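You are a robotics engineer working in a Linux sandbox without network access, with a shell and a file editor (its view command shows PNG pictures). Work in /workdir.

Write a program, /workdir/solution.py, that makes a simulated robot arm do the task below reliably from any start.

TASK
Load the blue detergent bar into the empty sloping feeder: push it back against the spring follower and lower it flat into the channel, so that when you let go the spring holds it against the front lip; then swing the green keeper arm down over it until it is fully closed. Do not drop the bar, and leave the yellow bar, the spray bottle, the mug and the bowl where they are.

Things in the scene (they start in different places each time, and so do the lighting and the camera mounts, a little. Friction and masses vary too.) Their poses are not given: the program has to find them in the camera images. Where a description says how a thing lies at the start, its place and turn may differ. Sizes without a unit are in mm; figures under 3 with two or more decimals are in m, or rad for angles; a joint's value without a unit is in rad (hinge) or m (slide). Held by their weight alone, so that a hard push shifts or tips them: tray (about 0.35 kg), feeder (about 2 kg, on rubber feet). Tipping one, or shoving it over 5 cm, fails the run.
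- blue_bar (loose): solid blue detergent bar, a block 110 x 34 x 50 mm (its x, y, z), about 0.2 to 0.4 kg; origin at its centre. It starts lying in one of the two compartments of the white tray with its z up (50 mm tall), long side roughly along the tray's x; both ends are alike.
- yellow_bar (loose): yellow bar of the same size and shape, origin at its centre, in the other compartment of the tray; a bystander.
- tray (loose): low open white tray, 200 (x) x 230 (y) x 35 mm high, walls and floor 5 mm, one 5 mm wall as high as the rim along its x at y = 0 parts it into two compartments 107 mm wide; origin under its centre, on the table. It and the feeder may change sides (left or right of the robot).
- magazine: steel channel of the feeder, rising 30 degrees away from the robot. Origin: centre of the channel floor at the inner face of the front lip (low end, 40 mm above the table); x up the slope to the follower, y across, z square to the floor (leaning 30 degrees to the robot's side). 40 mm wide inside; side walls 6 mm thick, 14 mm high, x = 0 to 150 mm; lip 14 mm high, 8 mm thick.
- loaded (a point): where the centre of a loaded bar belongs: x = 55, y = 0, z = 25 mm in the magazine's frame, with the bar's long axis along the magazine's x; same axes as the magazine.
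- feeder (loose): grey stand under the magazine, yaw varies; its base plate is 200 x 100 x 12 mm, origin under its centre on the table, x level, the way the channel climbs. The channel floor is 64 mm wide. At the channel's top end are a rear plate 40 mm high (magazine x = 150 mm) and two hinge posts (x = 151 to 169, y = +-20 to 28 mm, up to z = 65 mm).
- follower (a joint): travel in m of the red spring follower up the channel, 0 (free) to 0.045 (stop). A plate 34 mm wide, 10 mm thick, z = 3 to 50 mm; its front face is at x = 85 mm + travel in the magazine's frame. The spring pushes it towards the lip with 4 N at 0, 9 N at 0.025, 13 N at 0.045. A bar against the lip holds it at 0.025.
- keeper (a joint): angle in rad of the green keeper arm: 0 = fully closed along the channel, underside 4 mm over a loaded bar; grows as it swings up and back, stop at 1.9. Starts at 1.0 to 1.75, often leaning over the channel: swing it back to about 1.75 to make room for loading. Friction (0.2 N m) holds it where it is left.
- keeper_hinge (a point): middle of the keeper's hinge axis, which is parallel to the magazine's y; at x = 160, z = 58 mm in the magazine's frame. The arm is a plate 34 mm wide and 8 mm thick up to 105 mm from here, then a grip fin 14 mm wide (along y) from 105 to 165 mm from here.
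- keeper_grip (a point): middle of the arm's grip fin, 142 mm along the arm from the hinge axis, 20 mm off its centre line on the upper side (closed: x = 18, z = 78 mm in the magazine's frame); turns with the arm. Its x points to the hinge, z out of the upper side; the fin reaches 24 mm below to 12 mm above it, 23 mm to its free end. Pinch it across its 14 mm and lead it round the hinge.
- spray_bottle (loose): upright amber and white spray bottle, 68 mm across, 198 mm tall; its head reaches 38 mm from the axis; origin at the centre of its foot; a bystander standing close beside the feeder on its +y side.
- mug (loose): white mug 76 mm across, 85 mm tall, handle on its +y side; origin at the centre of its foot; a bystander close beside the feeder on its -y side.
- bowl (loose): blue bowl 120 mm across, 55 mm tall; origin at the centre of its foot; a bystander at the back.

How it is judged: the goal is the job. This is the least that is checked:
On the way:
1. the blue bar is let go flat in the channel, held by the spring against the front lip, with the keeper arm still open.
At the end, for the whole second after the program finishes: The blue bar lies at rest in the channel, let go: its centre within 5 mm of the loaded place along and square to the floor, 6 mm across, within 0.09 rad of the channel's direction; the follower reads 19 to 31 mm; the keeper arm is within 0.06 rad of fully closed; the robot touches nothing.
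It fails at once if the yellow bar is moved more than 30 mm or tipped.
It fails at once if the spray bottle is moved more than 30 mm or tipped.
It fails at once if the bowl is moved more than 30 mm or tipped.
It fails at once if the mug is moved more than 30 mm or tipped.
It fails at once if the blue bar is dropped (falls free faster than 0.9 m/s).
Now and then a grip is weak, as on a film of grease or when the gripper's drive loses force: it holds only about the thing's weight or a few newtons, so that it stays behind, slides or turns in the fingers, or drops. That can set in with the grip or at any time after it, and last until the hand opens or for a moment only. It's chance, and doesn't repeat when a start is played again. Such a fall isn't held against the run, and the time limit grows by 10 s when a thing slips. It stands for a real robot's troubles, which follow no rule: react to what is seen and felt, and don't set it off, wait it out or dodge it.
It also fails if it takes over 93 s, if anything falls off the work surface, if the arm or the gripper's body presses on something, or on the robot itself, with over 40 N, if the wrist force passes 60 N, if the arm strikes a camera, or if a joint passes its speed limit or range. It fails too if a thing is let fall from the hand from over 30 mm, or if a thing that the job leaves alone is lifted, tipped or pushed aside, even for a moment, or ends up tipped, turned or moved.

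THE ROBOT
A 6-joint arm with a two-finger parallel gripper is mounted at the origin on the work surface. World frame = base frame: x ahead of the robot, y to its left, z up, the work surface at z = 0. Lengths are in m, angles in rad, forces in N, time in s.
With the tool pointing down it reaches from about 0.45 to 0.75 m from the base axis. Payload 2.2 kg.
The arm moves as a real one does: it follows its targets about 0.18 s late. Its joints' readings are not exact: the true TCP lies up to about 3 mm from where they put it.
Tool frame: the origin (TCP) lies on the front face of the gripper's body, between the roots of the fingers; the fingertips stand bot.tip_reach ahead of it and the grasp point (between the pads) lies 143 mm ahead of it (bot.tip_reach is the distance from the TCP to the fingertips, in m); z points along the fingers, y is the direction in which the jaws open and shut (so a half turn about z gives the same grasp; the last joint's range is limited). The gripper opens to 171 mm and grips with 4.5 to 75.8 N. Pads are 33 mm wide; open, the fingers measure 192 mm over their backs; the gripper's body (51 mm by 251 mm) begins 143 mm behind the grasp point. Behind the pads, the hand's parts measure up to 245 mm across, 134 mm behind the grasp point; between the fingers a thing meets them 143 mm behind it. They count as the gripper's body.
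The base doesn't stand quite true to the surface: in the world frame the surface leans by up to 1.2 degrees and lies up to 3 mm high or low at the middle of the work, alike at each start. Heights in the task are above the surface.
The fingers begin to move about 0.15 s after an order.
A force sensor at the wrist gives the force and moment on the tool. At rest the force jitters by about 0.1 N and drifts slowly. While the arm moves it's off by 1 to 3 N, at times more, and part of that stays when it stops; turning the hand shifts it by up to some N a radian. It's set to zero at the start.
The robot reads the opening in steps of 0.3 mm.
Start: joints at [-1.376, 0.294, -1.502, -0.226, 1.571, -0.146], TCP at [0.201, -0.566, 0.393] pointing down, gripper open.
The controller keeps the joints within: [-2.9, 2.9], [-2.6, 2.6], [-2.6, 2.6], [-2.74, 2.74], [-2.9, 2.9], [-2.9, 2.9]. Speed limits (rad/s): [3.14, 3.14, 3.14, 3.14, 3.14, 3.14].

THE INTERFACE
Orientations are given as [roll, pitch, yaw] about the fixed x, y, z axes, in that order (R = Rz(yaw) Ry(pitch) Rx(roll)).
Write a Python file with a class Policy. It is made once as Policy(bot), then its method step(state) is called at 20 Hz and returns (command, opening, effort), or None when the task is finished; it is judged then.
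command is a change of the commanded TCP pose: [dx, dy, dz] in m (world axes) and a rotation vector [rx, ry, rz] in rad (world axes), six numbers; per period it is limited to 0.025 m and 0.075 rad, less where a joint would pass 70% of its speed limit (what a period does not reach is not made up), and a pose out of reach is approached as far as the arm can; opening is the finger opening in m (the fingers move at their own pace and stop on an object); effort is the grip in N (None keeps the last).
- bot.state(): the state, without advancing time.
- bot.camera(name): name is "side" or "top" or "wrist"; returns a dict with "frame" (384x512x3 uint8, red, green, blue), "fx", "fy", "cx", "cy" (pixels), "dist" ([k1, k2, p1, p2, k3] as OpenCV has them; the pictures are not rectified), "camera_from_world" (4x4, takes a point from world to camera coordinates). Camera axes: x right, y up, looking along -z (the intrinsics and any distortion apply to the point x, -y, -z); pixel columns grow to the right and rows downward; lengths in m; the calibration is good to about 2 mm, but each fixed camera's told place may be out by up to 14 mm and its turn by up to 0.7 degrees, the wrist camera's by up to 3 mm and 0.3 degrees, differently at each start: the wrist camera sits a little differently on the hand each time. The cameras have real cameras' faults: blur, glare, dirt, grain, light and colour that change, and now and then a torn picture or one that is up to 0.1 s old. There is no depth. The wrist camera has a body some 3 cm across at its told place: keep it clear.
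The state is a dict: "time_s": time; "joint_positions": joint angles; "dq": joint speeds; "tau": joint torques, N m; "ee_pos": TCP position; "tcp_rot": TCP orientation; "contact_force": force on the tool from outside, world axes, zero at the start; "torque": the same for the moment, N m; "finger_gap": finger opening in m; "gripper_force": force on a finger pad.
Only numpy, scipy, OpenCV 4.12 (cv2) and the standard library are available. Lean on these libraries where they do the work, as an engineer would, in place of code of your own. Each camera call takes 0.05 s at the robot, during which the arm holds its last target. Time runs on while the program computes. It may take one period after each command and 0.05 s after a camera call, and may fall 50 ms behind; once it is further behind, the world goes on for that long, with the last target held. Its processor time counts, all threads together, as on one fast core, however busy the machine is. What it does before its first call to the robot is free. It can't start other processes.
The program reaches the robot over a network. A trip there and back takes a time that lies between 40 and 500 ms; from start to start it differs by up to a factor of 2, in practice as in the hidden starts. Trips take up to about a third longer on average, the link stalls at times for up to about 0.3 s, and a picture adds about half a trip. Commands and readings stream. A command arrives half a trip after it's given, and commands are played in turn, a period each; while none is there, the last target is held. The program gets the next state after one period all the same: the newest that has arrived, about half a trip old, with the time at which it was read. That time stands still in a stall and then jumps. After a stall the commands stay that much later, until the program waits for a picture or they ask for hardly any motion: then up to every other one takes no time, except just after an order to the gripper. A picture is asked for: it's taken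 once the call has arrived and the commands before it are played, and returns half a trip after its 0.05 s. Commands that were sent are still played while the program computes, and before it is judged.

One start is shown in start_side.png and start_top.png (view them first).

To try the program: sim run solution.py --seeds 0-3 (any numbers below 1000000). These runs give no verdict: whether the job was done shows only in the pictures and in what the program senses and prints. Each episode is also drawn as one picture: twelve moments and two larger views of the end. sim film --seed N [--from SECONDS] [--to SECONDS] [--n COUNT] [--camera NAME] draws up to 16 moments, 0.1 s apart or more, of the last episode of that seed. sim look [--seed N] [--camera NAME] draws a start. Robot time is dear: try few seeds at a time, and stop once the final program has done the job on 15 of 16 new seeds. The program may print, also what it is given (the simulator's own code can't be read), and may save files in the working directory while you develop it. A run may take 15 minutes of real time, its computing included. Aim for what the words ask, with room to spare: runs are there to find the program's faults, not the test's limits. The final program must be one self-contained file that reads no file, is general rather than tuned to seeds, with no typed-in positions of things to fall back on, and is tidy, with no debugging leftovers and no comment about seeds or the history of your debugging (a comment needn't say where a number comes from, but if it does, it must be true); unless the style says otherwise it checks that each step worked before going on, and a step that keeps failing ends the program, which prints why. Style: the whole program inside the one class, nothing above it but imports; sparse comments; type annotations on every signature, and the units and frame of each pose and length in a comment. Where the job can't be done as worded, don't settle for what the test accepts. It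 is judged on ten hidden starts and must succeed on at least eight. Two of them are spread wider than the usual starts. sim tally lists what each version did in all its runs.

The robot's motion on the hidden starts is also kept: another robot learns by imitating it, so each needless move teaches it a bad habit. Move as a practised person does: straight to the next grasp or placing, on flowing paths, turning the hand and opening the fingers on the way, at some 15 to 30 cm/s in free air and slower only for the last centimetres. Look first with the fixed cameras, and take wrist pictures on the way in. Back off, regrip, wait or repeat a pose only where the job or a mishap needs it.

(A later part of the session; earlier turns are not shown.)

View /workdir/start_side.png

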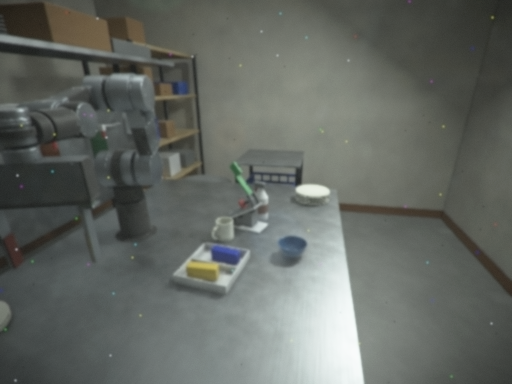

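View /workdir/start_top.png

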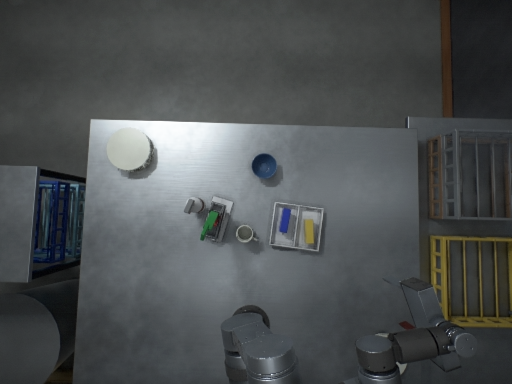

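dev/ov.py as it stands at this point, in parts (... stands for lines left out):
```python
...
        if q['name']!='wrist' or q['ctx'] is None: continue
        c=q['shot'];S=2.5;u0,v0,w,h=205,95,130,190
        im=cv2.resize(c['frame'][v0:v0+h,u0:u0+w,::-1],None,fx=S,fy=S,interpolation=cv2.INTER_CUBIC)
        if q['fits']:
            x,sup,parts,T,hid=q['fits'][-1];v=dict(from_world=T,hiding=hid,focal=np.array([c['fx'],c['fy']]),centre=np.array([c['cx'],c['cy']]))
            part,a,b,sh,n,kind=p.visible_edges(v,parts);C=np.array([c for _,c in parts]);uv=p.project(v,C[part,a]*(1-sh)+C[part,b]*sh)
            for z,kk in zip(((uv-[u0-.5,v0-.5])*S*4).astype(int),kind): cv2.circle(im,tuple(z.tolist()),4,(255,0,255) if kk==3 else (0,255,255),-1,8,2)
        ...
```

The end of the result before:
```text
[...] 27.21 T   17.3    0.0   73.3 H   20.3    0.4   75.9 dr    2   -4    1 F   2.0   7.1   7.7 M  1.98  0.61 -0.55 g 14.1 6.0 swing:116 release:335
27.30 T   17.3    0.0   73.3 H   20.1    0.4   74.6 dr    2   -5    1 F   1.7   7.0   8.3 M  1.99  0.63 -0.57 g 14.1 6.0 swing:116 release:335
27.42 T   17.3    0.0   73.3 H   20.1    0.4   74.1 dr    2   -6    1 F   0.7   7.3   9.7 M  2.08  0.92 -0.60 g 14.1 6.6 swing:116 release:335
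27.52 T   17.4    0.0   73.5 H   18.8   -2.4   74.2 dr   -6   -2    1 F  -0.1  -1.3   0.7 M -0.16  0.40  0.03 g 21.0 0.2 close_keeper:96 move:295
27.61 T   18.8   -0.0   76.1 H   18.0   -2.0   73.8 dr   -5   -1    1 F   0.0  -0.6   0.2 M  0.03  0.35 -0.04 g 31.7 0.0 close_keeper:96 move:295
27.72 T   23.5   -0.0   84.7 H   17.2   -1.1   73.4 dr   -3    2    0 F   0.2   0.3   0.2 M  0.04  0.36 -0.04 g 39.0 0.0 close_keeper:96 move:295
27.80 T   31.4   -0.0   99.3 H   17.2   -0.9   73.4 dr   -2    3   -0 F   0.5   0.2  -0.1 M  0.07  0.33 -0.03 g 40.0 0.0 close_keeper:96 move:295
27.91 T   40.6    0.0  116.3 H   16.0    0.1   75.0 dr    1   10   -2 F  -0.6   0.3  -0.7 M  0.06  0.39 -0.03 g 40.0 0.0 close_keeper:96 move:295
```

```bash
cd /workdir; python3 - <<'E'
s=open('solution.py').read()
def rep(a,b,n=1):
    global s
    assert a in s,a
    s=s.replace(a,b)
def between(a,b,new):
    global s
    i=s.index(a);j=s.index(b,i);s=s[:i]+new+s[j:]
rep("TABLE = (-0.005, -0.014, -0.011)","TABLE = (-0.005, -0.014, -0.012)")
rep("50.0, 6.0","50.0, 10.0")
rep("""    EDGES = np.array([(a, b) for a in range(8) for b in range(a) if a ^ b in (1, 2, 4)])
""","""    EDGES = np.array([(a, b) for a in range(8) for b in range(a) if a ^ b in (1, 2, 4)])
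    FACES = np.array([(0, 1, 3, 2), (4, 5, 7, 6), (0, 1, 5, 4), (2, 3, 7, 6), (0, 2, 6, 4), (1, 3, 7, 5)])
""")
rep("""        self.job = self.run()""","""        self.nod = 0.0  # nose-down pitch of the bar on its way into the channel
        self.job = self.run()""")
between("    def run(","    # ---------------------------------------------------------------- planning",'''    def run(self) -> Motion:
        self.survey()
        yield from self.open_keeper()
        for _ in range(5):
            if (yield from self.pick()) and (yield from self.load()):
                break
            yield from self.find_bar()
        else:
            raise self.Failure("the bar could not be loaded")
        yield from self.close_keeper()

    def open_keeper(self) -> Motion:
        if self.plan_grip(may_swing=True)[2] <= self.feeder[6]:
            return
        above = self.at_fin(self.feeder[6], 0.07)
        via = above[:3, 3] + 0.12 * self.unit(self.target[:3, 3] - above[:3, 3])
        yield from self.move(self.through([(*via[:2], above[2, 3])], above))
        yield from self.look_at_feeder(rough=True)
        for attempt in range(4):
            angle = self.plan_grip(may_swing=True)[2]
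            if angle <= self.feeder[6] + 0.03:
                return
            if attempt:
                print(f"The keeper only opened to {self.feeder[6]:.2f} rad.")
            if attempt < 3:
                yield from self.swing(angle + 0.03)
                yield from self.move([(self.at_fin(angle, 0.045, -0.08, 0.4), self.FAST * 0.7)])
                yield from self.look_at_feeder()
        raise self.Failure("the keeper would not open")

    def close_keeper(self) -> Motion:
        for _ in range(4):
            yield from self.swing(-0.06)
            yield from self.move([(self.at_fin(0, 0.07), self.FAST * 0.7)])
            yield from self.look_at_feeder(with_bar=True)
            if not self.bar_is_loaded():
                raise self.Failure("the bar came out of its place under the keeper")
            if self.feeder[6] < 0.04:
                return
            print(f"The keeper only closed to {self.feeder[6]:.2f} rad.")
        raise self.Failure("the keeper would not close")

    def swing(self, angle: float) -> Motion:
        """Pinches the fin lightly, so that it can pivot between the pads, and leads it round the hinge."""
        start = self.feeder[6]
        self.opening, self.effort = self.FIN_GAP, self.FIN_GRIP
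        yield from self.move([(self.at_fin(start), self.MEDIUM * 1.3)])
        free = yield from self.grip(self.FIN_GRIP)
        if self.holding(0.014):
            arc = np.linspace(start, angle, int(abs(angle - start) / 0.06) + 2)[1:]
            yield from self.move([(self.at_fin(a), 0.16 if abs(a - angle) > 0.12 else self.SLOW) for a in arc],
                                 lambda: np.linalg.norm(self.force() - free) > 20 or not self.holding(0.014),
                                 give=lambda: self.magazine()[:3, 1] * ((self.force() - free) @ self.magazine()[:3, 1]))
            yield from self.hold(3)
        yield from self.release(self.FIN_GAP)

    def pick(self) -> Motion:
        self.opening = self.BAR_GAP
        above = self.reachable(self.bar @ self.plan_grip()[0] @ self.pose((0, 0, -0.08)))
        yield from self.move(self.through(self.way_past_feeder(above), above))
        yield from self.look_at_bar()
        grip, self.nod, _ = self.plan_grip()
        grasp = self.bar @ grip
        free = self.force()
        if not (yield from self.move([(grasp @ self.pose((0, 0, -0.03)), self.FAST * 0.6), (grasp, self.MEDIUM * 0.7)],
                                     lambda: np.linalg.norm(self.force() - free) > 12)):
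            print("The fingers met something on the way to the bar.")
            return False
        yield from self.grip(self.BAR_GRIP)
        self.held = np.linalg.inv(self.hand()) @ self.bar
        self.held = self.pose((self.held[0, 3], 0, self.held[2, 3]), (0, self.pitch(self.held), 0)) @ self.pose(turn=(np.pi, 0, 0))
        if not self.holding(0.034):
            print("The fingers did not close on the bar.")
        return self.holding(0.034)

    def load(self) -> Motion:
        """Takes the gripped bar into the channel and lets it go; False if it has to be gripped anew."""
        if not (self.behind_lip() or (yield from self.carry()) and (yield from self.push_in())):
            return False
        if not (yield from self.seat()):
            print("The bar was not felt to reach the channel's floor.")
            return False
        yield from self.release(self.BAR_GAP)
        yield from self.move([(self.target @ self.pose((0, 0, -0.025)), self.MEDIUM),
                              (self.reachable(self.target @ self.pose((0, 0, -0.075))), self.FAST),
                              (self.at_fin(self.feeder[6], 0, -0.075, 0.4), self.FAST)])
        yield from self.look_at_feeder(with_bar=True)
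        if not self.bar_is_loaded():
            print("The bar does not lie flat against the lip.")
        return self.bar_is_loaded()

    def carry(self) -> Motion:
        hover = self.holding_at(self.load_path(self.nod)[0])
        if self.in_channel():
            way = [(hover, self.MEDIUM)]
        else:
            lifted = self.reachable(self.shifted(self.target, (0, 0, 0.06)))
            way = [(lifted, self.FAST * 0.6)] + self.through(self.gates(hover, self.bar), hover, lifted)
        arrived = yield from self.move(way, lambda: not self.holding(0.034))
        if not arrived:
            print("The bar slipped out of the fingers.")
        return arrived

    def push_in(self) -> Motion:
        """Pushes the follower back with the bar's nose and lowers the bar between the walls."""
        for _ in range(3):
            slipped = yield from self.look_in_hand()
            if not self.holding(0.034):
                print("The bar slipped out of the fingers.")
                return False
            if slipped:
                print("The bar has shifted in the fingers.")
                break
            free = self.force()

            def felt() -> np.ndarray:
                return (self.force() - free) @ self.magazine()[:3, :3]

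            def sliding() -> bool:
                x, z = self.nose()
                return x > 0.097 and z > 0.009 and -felt()[0] < 0.55 * (4 + 200 * (x - 0.085))

            hover, ready, pushed, level, low = map(self.holding_at, self.load_path(self.nod)[:4] + [self.nose_at(0.12, 0.004, 0)])
            if (yield from self.move([(ready, self.MEDIUM), (pushed, self.SLOW), (level, 0.03), (low, 0.03)],
                                     lambda: sliding() or felt()[2] > 15 or not self.holding(0.034))):
                return True
            if felt()[2] <= 15:
                print("The spring pushed the bar through the fingers.")
                self.held = self.held @ self.pose((min(0.087 - self.nose()[0], 0), 0, 0))
                break
            if self.nose()[1] < 0.006:
                return True
            print("The bar caught on the channel's rim.")
            yield from self.move([(pushed, self.SLOW), (ready, self.MEDIUM), (hover, self.MEDIUM)])
        yield from self.rest_on_lip()
        return False

    def seat(self) -> Motion:
        """Lowers the bar until the floor is felt, then eases it forward onto the lip."""
        axes = self.magazine()[:3, :3]
        if self.behind_lip():
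            height = self.nose()[1]
            yield from self.move([(self.holding_at(self.nose_at(0.118, height + 0.003, 0)), 0.03)])
            yield from self.hold(5)
        before = self.force()
        if (yield from self.move([(self.holding_at(self.nose_at(0.12, -0.009, 0)), 0.008)],
                                 lambda: (self.force() - before) @ axes[:, 2] > 4, blend=0.1)):
            return False
        flat = self.nose()[1] < 0.008
        yield from self.move([(self.shifted(self.target, -0.008 * axes[:, 0]), 0.04)], blend=0.2)
        yield from self.hold(2)
        return flat

    def rest_on_lip(self) -> Motion:
        """Sets the bar down for a new grip, its nose on the channel's floor and its tail on the lip."""
        rest = self.nose_at(0.078, -0.002, 0.18)
        pitch = self.pitch(np.linalg.inv(self.target @ self.held) @ self.magazine() @ rest)
        rest = rest @ self.pose(turn=(0, np.clip(pitch, -0.3, 0.3) - pitch, 0))
        goal = self.reachable(self.holding_at(rest))
        yield from self.move([(self.shifted(goal, 0.012 * self.magazine()[:3, 2]), self.SLOW)])
        free = self.force()
        yield from self.move([(goal, 0.02)], lambda: (self.force() - free)[2] > 6, blend=0.1)

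    def find_bar(self) -> Motion:
        """After a mishap: lets go, draws the hand back and looks for the bar."""
        yield from self.release(self.BAR_GAP)
        rise = np.clip(0.2 - self.target[2, 3], 0, 0.08)
        yield from self.move([(self.reachable(self.target @ self.pose((0, 0, -rise))), self.MEDIUM)])
        for _ in range(2):
            yield from self.hold(6)
            if any(self.spot_bar(self.picture(name)) for name in ("wrist", "top", "side")):
                return self.resync()
            yield from self.move([(self.reachable(self.shifted(self.target, (0, 0, 0.38 - self.target[2, 3]))), self.FAST)])
        raise self.Failure("no camera shows the blue bar")

    def holding(self, width: float) -> bool:
        return abs(self.state["finger_gap"] - width) < 0.004

    def holding_at(self, bar: np.ndarray) -> np.ndarray:
        """Hand pose that brings the held bar to a pose given in the magazine's frame."""
        return self.magazine() @ bar @ np.linalg.inv(self.held)

    def nose(self) -> np.ndarray:
        """The held bar's lower leading edge: x and z (m) in the magazine's frame."""
        return (np.linalg.inv(self.magazine()) @ self.hand() @ self.held @ (0.055, 0, -0.025, 1))[[0, 2]]

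    def bar_offset(self) -> np.ndarray:
        """The bar as last seen, in the frame of its loaded place."""
        return np.linalg.inv(self.loaded()) @ self.bar

    def in_channel(self) -> bool:
        return bool(np.all(abs(self.bar_offset()[:3, 3]) < (0.09, 0.03, 0.06)))

    def behind_lip(self) -> bool:
        return bool(np.all(abs(self.bar_offset()[:3, 3]) < (0.008, 0.008, 0.018)))

    def bar_is_loaded(self) -> bool:
        offset = self.bar_offset()
        return bool(np.all(abs(offset[:3, 3]) < (0.005, 0.005, 0.006))) and abs(self.pitch(offset)) < 0.09

''')
rep("x * 0.15 + lean * 0.004","x * 0.25 + lean * 0.004")
rep("self.nose_at(0.12, 0.023, nod / 3)","self.nose_at(0.12, 0.025, nod / 3)")
rep("ahead: float = 0.0) ->","ahead: float = 0.0, lean: float = 0.2) ->")
rep("up), 0, 0.2))","up), 0, lean))")
rep('''    def move(self, waypoints: list, stop: Optional[Callable[[], bool]] = None, blend: float = 0.4) -> Motion:
        """Flows through (hand pose, speed) pairs, rounding corners over `blend` s. False if stopped."""''','''    def move(self, waypoints: list, stop: Optional[Callable[[], bool]] = None, blend: float = 0.4,
             give: Optional[Callable[[], np.ndarray]] = None) -> Motion:
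        """Flows through (hand pose, speed) pairs, rounding corners over `blend` s. False if stopped.

        The path drifts along with the force (world axes) that `give` returns.
        """''')
rep("""        for point in convolve1d""","""        drift = np.zeros(3)
        for point in convolve1d""")
rep("""            yield self.command(to_pose(point))""","""            if give:
                drift += 0.0004 * self.DT * give()
            yield self.command(self.shifted(to_pose(point), drift))""")
between('        """Closes the fingers until','    def release','''        """Closes the fingers until they have stopped; returns the wrist force from before they touched."""
        self.opening, self.effort = 0.0, effort
        start = last = self.state["finger_gap"]
        free = self.force()
        for _ in range(40):
            seen = self.state["time_s"]
            yield np.zeros(6)
            gap = self.state["finger_gap"]
            if gap > start - 0.008:
                free = (free + self.force()) / 2
            if self.state["time_s"] > seen + 0.02 and gap < start - 0.004 and last - gap < 0.0005:
                break
            last = gap
        return free

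''')
rep("""        if inside.sum() < 30:
            return False
        strength = blue[rows, columns] * inside
""","""        strength = blue[rows, columns] * inside
        if np.sum(strength > 0.07) < 30:
            return False
""")
rep("""        self.bar = self.pose((*centre, 0.03), (0, 0, np.arctan2(axis[1], axis[0])))
""","""        self.bar = self.pose((*centre, 0.03), (0, 0, np.arctan2(axis[1], axis[0])))
        raised = self.on_plane(view, self.project(view, np.array([(*centre, 0.04)])), 0.1)[0]
        x, y, _, _ = np.linalg.inv(self.stand(self.feeder)) @ (*raised, 1)
        if -0.04 < x < 0.1 and abs(y) < 0.025:
            self.bar = self.magazine() @ self.nose_at(0.08, 0, 0.18)
""")
between("    def look_at_bar","    # ---------------------------------------------------------------- fitting",'''    def look_at_bar(self) -> Motion:
        """Measures the loose bar, trying the likeliest way for it to lie first."""
        yield from self.hold(5)
        for _ in range(3):
            view = self.picture("wrist")
            if not self.spot_bar(view):
                continue
            if self.in_channel():
                scenery, sigma = self.feeder_parts(self.feeder), (0.01, 0.003, 0.004, 0.01, 0.06, 0.04)
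                lies = [(self.magazine() @ self.nose_at(x, 0, np.arcsin(0.014 / x)), sigma) for x in (0.082, 0.07, 0.058)]
                lies += [(self.magazine() @ self.nose_at(0.11, z, 0), sigma) for z in (0.002, 0.01)]
            else:
                yaw = np.arctan2(self.bar[1, 0], self.bar[0, 0])
                table = self.stand(self.on_table(np.r_[self.bar[:2, 3], 0, 0, 0, yaw, 0, 0]))
                scenery, flat = [], (0.02, 0.02, 0.0005, 0.003, 0.003, 0.3)
                lies = [(table @ self.pose((0, 0, 0.03)), flat)]
                lies += [(table @ self.pose((0, 0, 0.04), (0, pitch, 0)), (0.02, 0.02, 0.01, 0.1, 0.15, 0.3)) for pitch in (-0.3, 0.3)]
            best = 0.65
            for base, sigma in lies:
                bar, support = self.fit_bar(view, base, sigma, scenery, (8, 5, 3, 2))
                if support > best:
                    best, self.bar = support, bar
                if best > 0.9 and not scenery:
                    break
            if best > 0.65:
                return self.resync()
        raise self.Failure("the bar does not lie so that it can be gripped")

    def look_in_hand(self) -> Motion:
        """Measures the channel and the held bar in one picture; True if the bar has slipped."""
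        yield from self.hold(6)
        for _ in range(3):
            view = self.picture("wrist")
            expected = view["hand"] @ self.held
            loose = (0.01, 0.001, 0.005, 0.002, 0.1, 0.004)
            bar, support = self.fit_bar(view, expected, loose, [], (6, 3, 2))
            if support < 0.7:
                guesses = [view["hand"] @ self.pose((x, 0, z), (0, pitch, 0)) @ self.held for x, z, pitch in
                           itertools.product((-0.03, -0.015, 0, 0.015), (0, 0.012), np.arange(-1.2, 1.21, 0.2))]
                guess = max(guesses, key=lambda pose: self.match(view, [self.bar_part(pose)], 2)[0])
                bar, support = self.fit_bar(view, guess, loose, [], (8, 5, 3, 2))
            shift = np.linalg.inv(expected) @ bar
            moved = np.abs([shift[0, 3], shift[2, 3], self.pitch(shift)])
            if np.all(moved < (0.008, 0.006, 0.08)):
                bar, support = self.fit_bar(view, expected, (0.005, 0.001, 0, 0, 0, 0.004), [], (5, 3, 2))
            if self.fit_feeder(view, [self.bar_part(bar)], rough=True, close=True) and support > 0.5:
                self.held = np.linalg.inv(view["hand"]) @ bar
                self.resync()
                return bool(np.any(moved > (0.012, 0.009, 0.15)))
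        self.resync()
        return True

    def look_at_feeder(self, rough: bool = False, with_bar: bool = False) -> Motion:
        """Measures the feeder and, if asked, the bar in its channel."""
        yield from self.hold(5)
        for _ in range(3):
            view = self.picture("wrist")
            self.feeder[7] = 0.025 * with_bar
            if not self.fit_feeder(view, [self.bar_part(self.loaded())] * with_bar, rough):
                continue
            if with_bar:
                self.bar, support = self.fit_bar(view, self.loaded(), (0.004, 0.003, 0.002, 0.005, 0.02, 0.03),
                                                 self.feeder_parts(self.feeder), (4, 2, 2))
                if support < 0.5:
                    self.bar = np.eye(4)
            if not with_bar or self.bar_is_loaded():
                return self.resync()
        if not with_bar:
            raise self.Failure("the wrist camera does not show the feeder")

    def fit_feeder(self, view: dict, bars: list[Part], rough: bool, close: bool = False) -> bool:
        """Updates the feeder vector. `rough`: its place is uncertain; `close`: the view is from over the follower."""
        feeder, hidden = self.feeder.copy(), [(self.PLAIN, corners) for _, corners in bars]
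        feeder[7] *= not close

        def build(x: np.ndarray) -> list[Policy.Part]:
            return self.feeder_parts(x) + hidden

        if rough:
            feeder = self.match_feeder([view], feeder, (0,), feeder[6] + np.arange(-3, 4) * 0.04, 28, hidden)[0]
        else:
            for angles in (np.arange(0, 1.91, 0.06), np.arange(-3, 4) * 0.015):
                feeder[6] = self.match_feeder([view], feeder, (0,), angles + feeder[6] * (len(angles) < 9), 1, hidden)[0][6]
        sigma = [0.01, 0.01, 0.002, 0.005, 0.005, 0.08, 0.08, 0.003 * (feeder[7] > 0)]
        if close:
            sigma[2:5] = 0, 0.003, 0
        if rough:
            feeder = self.fit(view, build, self.on_table(feeder), sigma, (4, 2.5), grey=False)[0]
            feeder = self.scan_yaw(view, self.on_table(feeder), hidden, 0.18)
        feeder, support = self.fit(view, build, self.on_table(feeder), sigma, (3, 2, 1.5))
        good = support[self.RED if close else self.GREEN] > 0.5 and support[self.GREY] > 0.4
        if good:
            self.feeder = feeder
        return good

    def fit_bar(self, view: dict, base: np.ndarray, sigma: Sequence[float], scenery: list[Part],
                reaches: Sequence[float]) -> tuple[np.ndarray, float]:
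        """The bar's pose near `base`, and the share of its outline that was found."""
        hidden = [(self.PLAIN, corners) for _, corners in scenery]
        x, support = self.fit(view, lambda x: [self.bar_part(base @ self.pose(x[:3], x[3:]))] + hidden,
                              np.zeros(6), sigma, reaches)
        return base @ self.pose(x[:3], x[3:]), support[self.BLUE]

''')
rep("scores, shifts = zip(*(self.match(view, parts, others, reach) for view in views))","scores, shifts = zip(*(self.match(view, [parts[0], *others, *parts[1:]], reach) for view in views))")
between("    def match(self","    def scan_yaw",'''    def match(self, view: dict, parts: list[Part], reach: int) -> tuple[float, np.ndarray]:
        """Best correlation of the parts, drawn in turn, with the picture's tints, and its shift in pixels."""
        kinds, corners = map(np.array, zip(*parts, *view["hiding"]))
        faces = corners[:, self.FACES]
        middles, eye = faces.mean(2), np.linalg.inv(view["from_world"])[:3, 3]
        facing = (self.unit(middles - corners.mean(1, keepdims=True)) * self.unit(eye - middles)).sum(-1)
        uv = self.project(view, faces)
        coloured = uv[kinds < self.GREY].reshape(-1, 2)
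        low = np.clip(coloured.min(0), 0, 360).astype(int) - 5
        size = np.clip(coloured.max(0) - low, 1, 300).astype(int) + 6
        drawing = np.zeros((size[1], size[0], 3), np.uint8)
        for part, face in zip(*np.nonzero(facing > 0)):
            colour = [255 * min(facing[part, face] / 0.45, 1) * (kinds[part] == k) for k in range(3)]
            cv2.fillConvexPoly(drawing, ((uv[part, face] - low) * 16).astype(np.int32), colour, cv2.LINE_8, 4)
        template = drawing - drawing.mean((0, 1), dtype=np.float32)
        window = cv2.warpAffine(view["tint"], np.c_[np.eye(2), reach - low], tuple(size + 2 * reach))
        scores = cv2.matchTemplate(window, template / (np.linalg.norm(template) + 1), cv2.TM_CCORR)
        _, score, _, place = cv2.minMaxLoc(scores)
        return score, np.array(place) - reach

''')
rep("(-55, -17, -25), (55, 17, 25))","(-54.7, -16.7, -24.8), (54.7, 16.7, 24.8))")
rep('''    @staticmethod
    def unit(''','''    @staticmethod
    def pitch(pose: np.ndarray) -> float:
        """How far the pose's x axis is turned about its frame's y."""
        return np.arctan2(-pose[2, 0], pose[0, 0])

    @staticmethod
    def unit(''')
open('solution.py','w').write(s)

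s=open('dev/wrap.py').read()
between("    def look_at_feeder","    def step",'''    def fit_feeder(s,*a,**k):
        r=super().fit_feeder(*a,**k);x,sup=s.pics[-1]['fits'][-1][:2];s.pics[-1]['ff']=len(s.pics[-1]['fits'])-1
        print('%.1f feeder'%s.state['time_s'],(x[:3]*1000).round(1),x[3:8].round(3),sup.round(2),r); return r
    def fit_bar(s,*a,**k):
        r=super().fit_bar(*a,**k);x,sup=s.pics[-1]['fits'][-1][:2]
        print('%.1f    bar'%s.state['time_s'],(r[0][:3,3]*1000).round(1),(x*1000).round(1),round(r[1],2)); return r
    def look_at_feeder(s,*a,**k):
        s.ctx=('look_at_feeder',a,k); return (yield from super().look_at_feeder(*a,**k))
    def look_at_bar(s,*a,**k):
        s.ctx=('look_at_bar',a,k); return (yield from super().look_at_bar(*a,**k))
    def look_in_hand(s,*a,**k):
        s.ctx=('look_in_hand',a,k); print('  held',(s.held[:3,3]*1e3).round(1),'lean %.2f nod %.2f'%(s.pitch(s.held),s.nod)); return (yield from super().look_in_hand(*a,**k))
    def seat(s):
        r=yield from super().seat(); print('  seat',r,(s.nose()*1e3).round(1)); return r
''')
open('dev/wrap.py','w').write(s)
s=open('dev/ov.py').read()
rep("        if q['fits']:\n            x,sup,parts,T,hid=q['fits'][-1];","        for ft in [q['fits'][i] for i in {q.get('ff',len(q['fits'])-1),len(q['fits'])-1,max(0,q.get('ff',0)-3)} if q['fits']]:\n            x,sup,parts,T,hid=ft;")
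open('dev/ov.py','w').write(s)
E
OMP_NUM_THREADS=1 python3 dev/off.py;  sh dev/go.sh 4-7
```

```text
seed 4: ran (1.57 s)
  peaks (forces smoothed over 0.04 s; joint_speed as a share of its limit): {'wrist_N': 0.31, 'joint_speed': 0.0}
  printed:
    Traceback (most recent call last):
      File "/workdir/dev/run.py", line 934, in step
        try: r=super().step(st)
               ~~~~~~~~~~~~^^^^
      File "/workdir/dev/run.py", line 60, in step
        return next(self.job), self.opening, self.effort
               ~~~~^^^^^^^^^^
      File "/workdir/dev/run.py", line 70, in run
        self.survey()
        ~~~~~~~~~~~^^
      File "/workdir/dev/run.py", line 476, in survey
        if self.spot_feeder(views) and self.spot_bar(views[0]):
           ~~~~~~~~~~~~~~~~^^^^^^^
      File "/workdir/dev/run.py", line 491, in spot_feeder
        feeder, _ = self.match_feeder(views, feeder, np.arange(-3, 4) * 0.2, feeder[6] + 0.2 * steps, 18)
                    ~~~~~~~~~~~~~~~~~^^^^^^^^^^^^^^^^^^^^^^^^^^^^^^^^^^^^^^^^^^^^^^^^^^^^^^^^^^^^^^^^^^^^
      File "/workdir/dev/run.py", line 679, in match_feeder
        scores, shifts = zip(*(self.match(view, [parts[0], *others, *parts[1:]], reach) for view in views))
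                         ~~~^^^^^^^^^^^^^^^^^^^^^^^^^^^^^^^^^^^^^^^^^^^^^^^^^^^^^^^^^^^^^^^^^^^^^^^^^^^^^^^
      File "/workdir/dev/run.py", line 679, in <genexpr>
        scores, shifts = zip(*(self.match(view, [parts[0], *others, *parts[1:]], reach) for view in views))
                               ~~~~~~~~~~^^^^^^^^^^^^^^^^^^^^^^^^^^^^^^^^^^^^^^^^^^^^^^
      File "/workdir/dev/run.py", line 700, in match
        cv2.fillConvexPoly(drawing, ((uv[part, face] - low) * 16).astype(np.int32), colour, cv2.LINE_8, 4)
        ~~~~~~~~~~~~~~~~~~^^^^^^^^^^^^^^^^^^^^^^^^^^^^^^^^^^^^^^^^^^^^^^^^^^^^^^^^^^^^^^^^^^^^^^^^^^^^^^^^
    cv2.error: OpenCV(4.12.0) :-1: error: (-5:Bad argument) in function 'fillConvexPoly'
    > Overload resolution failed:
    >  - Scalar value for argument 'color' is not numeric
    >  - Scalar value for argument 'color' is not numeric
    
    log 4
    q3 -1.51 -1.51
seed 5: ran (1.7 s)
  peaks (forces smoothed over 0.04 s; joint_speed as a share of its limit): {'wrist_N': 0.31, 'joint_speed': 0.0}
  printed:
    Traceback (most recent call last):
      File "/workdir/dev/run.py", line 934, in step
        try: r=super().step(st)
               ~~~~~~~~~~~~^^^^
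      File "/workdir/dev/run.py", line 60, in step
        return next(self.job), self.opening, self.effort
               ~~~~^^^^^^^^^^
      File "/workdir/dev/run.py", line 70, in run
        self.survey()
        ~~~~~~~~~~~^^
      File "/workdir/dev/run.py", line 476, in survey
        if self.spot_feeder(views) and self.spot_bar(views[0]):
           ~~~~~~~~~~~~~~~~^^^^^^^
      File "/workdir/dev/run.py", line 491, in spot_feeder
        feeder, _ = self.match_feeder(views, feeder, np.arange(-3, 4) * 0.2, feeder[6] + 0.2 * steps, 18)
                    ~~~~~~~~~~~~~~~~~^^^^^^^^^^^^^^^^^^^^^^^^^^^^^^^^^^^^^^^^^^^^^^^^^^^^^^^^^^^^^^^^^^^^
      File "/workdir/dev/run.py", line 679, in match_feeder
        scores, shifts = zip(*(self.match(view, [parts[0], *others, *parts[1:]], reach) for view in views))
                         ~~~^^^^^^^^^^^^^^^^^^^^^^^^^^^^^^^^^^^^^^^^^^^^^^^^^^^^^^^^^^^^^^^^^^^^^^^^^^^^^^^
      File "/workdir/dev/run.py", line 679, in <genexpr>
        scores, shifts = zip(*(self.match(view, [parts[0], *others, *parts[1:]], reach) for view in views))
                               ~~~~~~~~~~^^^^^^^^^^^^^^^^^^^^^^^^^^^^^^^^^^^^^^^^^^^^^^
      File "/workdir/dev/run.py", line 700, in match
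        cv2.fillConvexPoly(drawing, ((uv[part, face] - low) * 16).astype(np.int32), colour, cv2.LINE_8, 4)
        ~~~~~~~~~~~~~~~~~~^^^^^^^^^^^^^^^^^^^^^^^^^^^^^^^^^^^^^^^^^^^^^^^^^^^^^^^^^^^^^^^^^^^^^^^^^^^^^^^^
    cv2.error: OpenCV(4.12.0) :-1: error: (-5:Bad argument) in function 'fillConvexPoly'
    > Overload resolution failed:
    >  - Scalar value for argument 'color' is not numeric
    >  - Scalar value for argument 'color' is not numeric
    
    log 5
    q3 -1.51 -1.51
seed 6: ran (1.6 s)
  peaks (forces smoothed over 0.04 s; joint_speed as a share of its limit): {'wrist_N': 0.31, 'joint_speed': 0.0}
  printed:
    Traceback (most recent call last):
      File "/workdir/dev/run.py", line 934, in step
        try: r=super().step(st)
               ~~~~~~~~~~~~^^^^
      File "/workdir/dev/run.py", line 60, in step
        return next(self.job), self.opening, self.effort
               ~~~~^^^^^^^^^^
      File "/workdir/dev/run.py", line 70, in run
        self.survey()
        ~~~~~~~~~~~^^
      File "/workdir/dev/run.py", line 476, in survey
        if self.spot_feeder(views) and self.spot_bar(views[0]):
           ~~~~~~~~~~~~~~~~^^^^^^^
      File "/workdir/dev/run.py", line 491, in spot_feeder
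        feeder, _ = self.match_feeder(views, feeder, np.arange(-3, 4) * 0.2, feeder[6] + 0.2 * steps, 18)
                    ~~~~~~~~~~~~~~~~~^^^^^^^^^^^^^^^^^^^^^^^^^^^^^^^^^^^^^^^^^^^^^^^^^^^^^^^^^^^^^^^^^^^^
      File "/workdir/dev/run.py", line 679, in match_feeder
        scores, shifts = zip(*(self.match(view, [parts[0], *others, *parts[1:]], reach) for view in views))
                         ~~~^^^^^^^^^^^^^^^^^^^^^^^^^^^^^^^^^^^^^^^^^^^^^^^^^^^^^^^^^^^^^^^^^^^^^^^^^^^^^^^
      File "/workdir/dev/run.py", line 679, in <genexpr>
        scores, shifts = zip(*(self.match(view, [parts[0], *others, *parts[1:]], reach) for view in views))
                               ~~~~~~~~~~^^^^^^^^^^^^^^^^^^^^^^^^^^^^^^^^^^^^^^^^^^^^^^
      File "/workdir/dev/run.py", line 700, in match
        cv2.fillConvexPoly(drawing, ((uv[part, face] - low) * 16).astype(np.int32), colour, cv2.LINE_8, 4)
        ~~~~~~~~~~~~~~~~~~^^^^^^^^^^^^^^^^^^^^^^^^^^^^^^^^^^^^^^^^^^^^^^^^^^^^^^^^^^^^^^^^^^^^^^^^^^^^^^^^
    cv2.error: OpenCV(4.12.0) :-1: error: (-5:Bad argument) in function 'fillConvexPoly'
    > Overload resolution failed:
    >  - Scalar value for argument 'color' is not numeric
    >  - Scalar value for argument 'color' is not numeric
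    
    log 6
    q3 -1.51 -1.51
seed 7: ran (1.58 s)
  peaks (forces smoothed over 0.04 s; joint_speed as a share of its limit): {'wrist_N': 0.31, 'joint_speed': 0.0}
  printed:
    Traceback (most recent call last):
      File "/workdir/dev/run.py", line 934, in step
        try: r=super().step(st)
               ~~~~~~~~~~~~^^^^
      File "/workdir/dev/run.py", line 60, in step
        return next(self.job), self.opening, self.effort
               ~~~~^^^^^^^^^^
      File "/workdir/dev/run.py", line 70, in run
        self.survey()
        ~~~~~~~~~~~^^
      File "/workdir/dev/run.py", line 476, in survey
        if self.spot_feeder(views) and self.spot_bar(views[0]):
           ~~~~~~~~~~~~~~~~^^^^^^^
      File "/workdir/dev/run.py", line 491, in spot_feeder
        feeder, _ = self.match_feeder(views, feeder, np.arange(-3, 4) * 0.2, feeder[6] + 0.2 * steps, 18)
                    ~~~~~~~~~~~~~~~~~^^^^^^^^^^^^^^^^^^^^^^^^^^^^^^^^^^^^^^^^^^^^^^^^^^^^^^^^^^^^^^^^^^^^
      File "/workdir/dev/run.py", line 679, in match_feeder
        scores, shifts = zip(*(self.match(view, [parts[0], *others, *parts[1:]], reach) for view in views))
                         ~~~^^^^^^^^^^^^^^^^^^^^^^^^^^^^^^^^^^^^^^^^^^^^^^^^^^^^^^^^^^^^^^^^^^^^^^^^^^^^^^^
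      File "/workdir/dev/run.py", line 679, in <genexpr>
        scores, shifts = zip(*(self.match(view, [parts[0], *others, *parts[1:]], reach) for view in views))
                               ~~~~~~~~~~^^^^^^^^^^^^^^^^^^^^^^^^^^^^^^^^^^^^^^^^^^^^^^
      File "/workdir/dev/run.py", line 700, in match
        cv2.fillConvexPoly(drawing, ((uv[part, face] - low) * 16).astype(np.int32), colour, cv2.LINE_8, 4)
        ~~~~~~~~~~~~~~~~~~^^^^^^^^^^^^^^^^^^^^^^^^^^^^^^^^^^^^^^^^^^^^^^^^^^^^^^^^^^^^^^^^^^^^^^^^^^^^^^^^
    cv2.error: OpenCV(4.12.0) :-1: error: (-5:Bad argument) in function 'fillConvexPoly'
    > Overload resolution failed:
    >  - Scalar value for argument 'color' is not numeric
    >  - Scalar value for argument 'color' is not numeric
    
    log 3
    q3 -1.51 -1.51
4 run
Traceback (most recent call last):
  File "/workdir/dev/off.py", line 10, in <module>
    d=pickle.load(open(f,'rb'));p=Policy(Bot(d));p.state=d['st'];t=time.process_time();p.survey();t1=time.process_time()
                                                                                       ~~~~~~~~^^
  File "/workdir/solution.py", line 476, in survey
    if self.spot_feeder(views) and self.spot_bar(views[0]):
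       ~~~~~~~~~~~~~~~~^^^^^^^
  File "/workdir/solution.py", line 491, in spot_feeder
    feeder, _ = self.match_feeder(views, feeder, np.arange(-3, 4) * 0.2, feeder[6] + 0.2 * steps, 18)
                ~~~~~~~~~~~~~~~~~^^^^^^^^^^^^^^^^^^^^^^^^^^^^^^^^^^^^^^^^^^^^^^^^^^^^^^^^^^^^^^^^^^^^
  File "/workdir/solution.py", line 679, in match_feeder
    scores, shifts = zip(*(self.match(view, [parts[0], *others, *parts[1:]], reach) for view in views))
                     ~~~^^^^^^^^^^^^^^^^^^^^^^^^^^^^^^^^^^^^^^^^^^^^^^^^^^^^^^^^^^^^^^^^^^^^^^^^^^^^^^^
  File "/workdir/solution.py", line 679, in <genexpr>
    scores, shifts = zip(*(self.match(view, [parts[0], *others, *parts[1:]], reach) for view in views))
                           ~~~~~~~~~~^^^^^^^^^^^^^^^^^^^^^^^^^^^^^^^^^^^^^^^^^^^^^^
  File "/workdir/solution.py", line 700, in match
    cv2.fillConvexPoly(drawing, ((uv[part, face] - low) * 16).astype(np.int32), colour, cv2.LINE_8, 4)
    ~~~~~~~~~~~~~~~~~~^^^^^^^^^^^^^^^^^^^^^^^^^^^^^^^^^^^^^^^^^^^^^^^^^^^^^^^^^^^^^^^^^^^^^^^^^^^^^^^^
cv2.error: OpenCV(4.12.0) :-1: error: (-5:Bad argument) in function 'fillConvexPoly'
> Overload resolution failed:
>  - Scalar value for argument 'color' is not numeric
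>  - Scalar value for argument 'color' is not numeric
```

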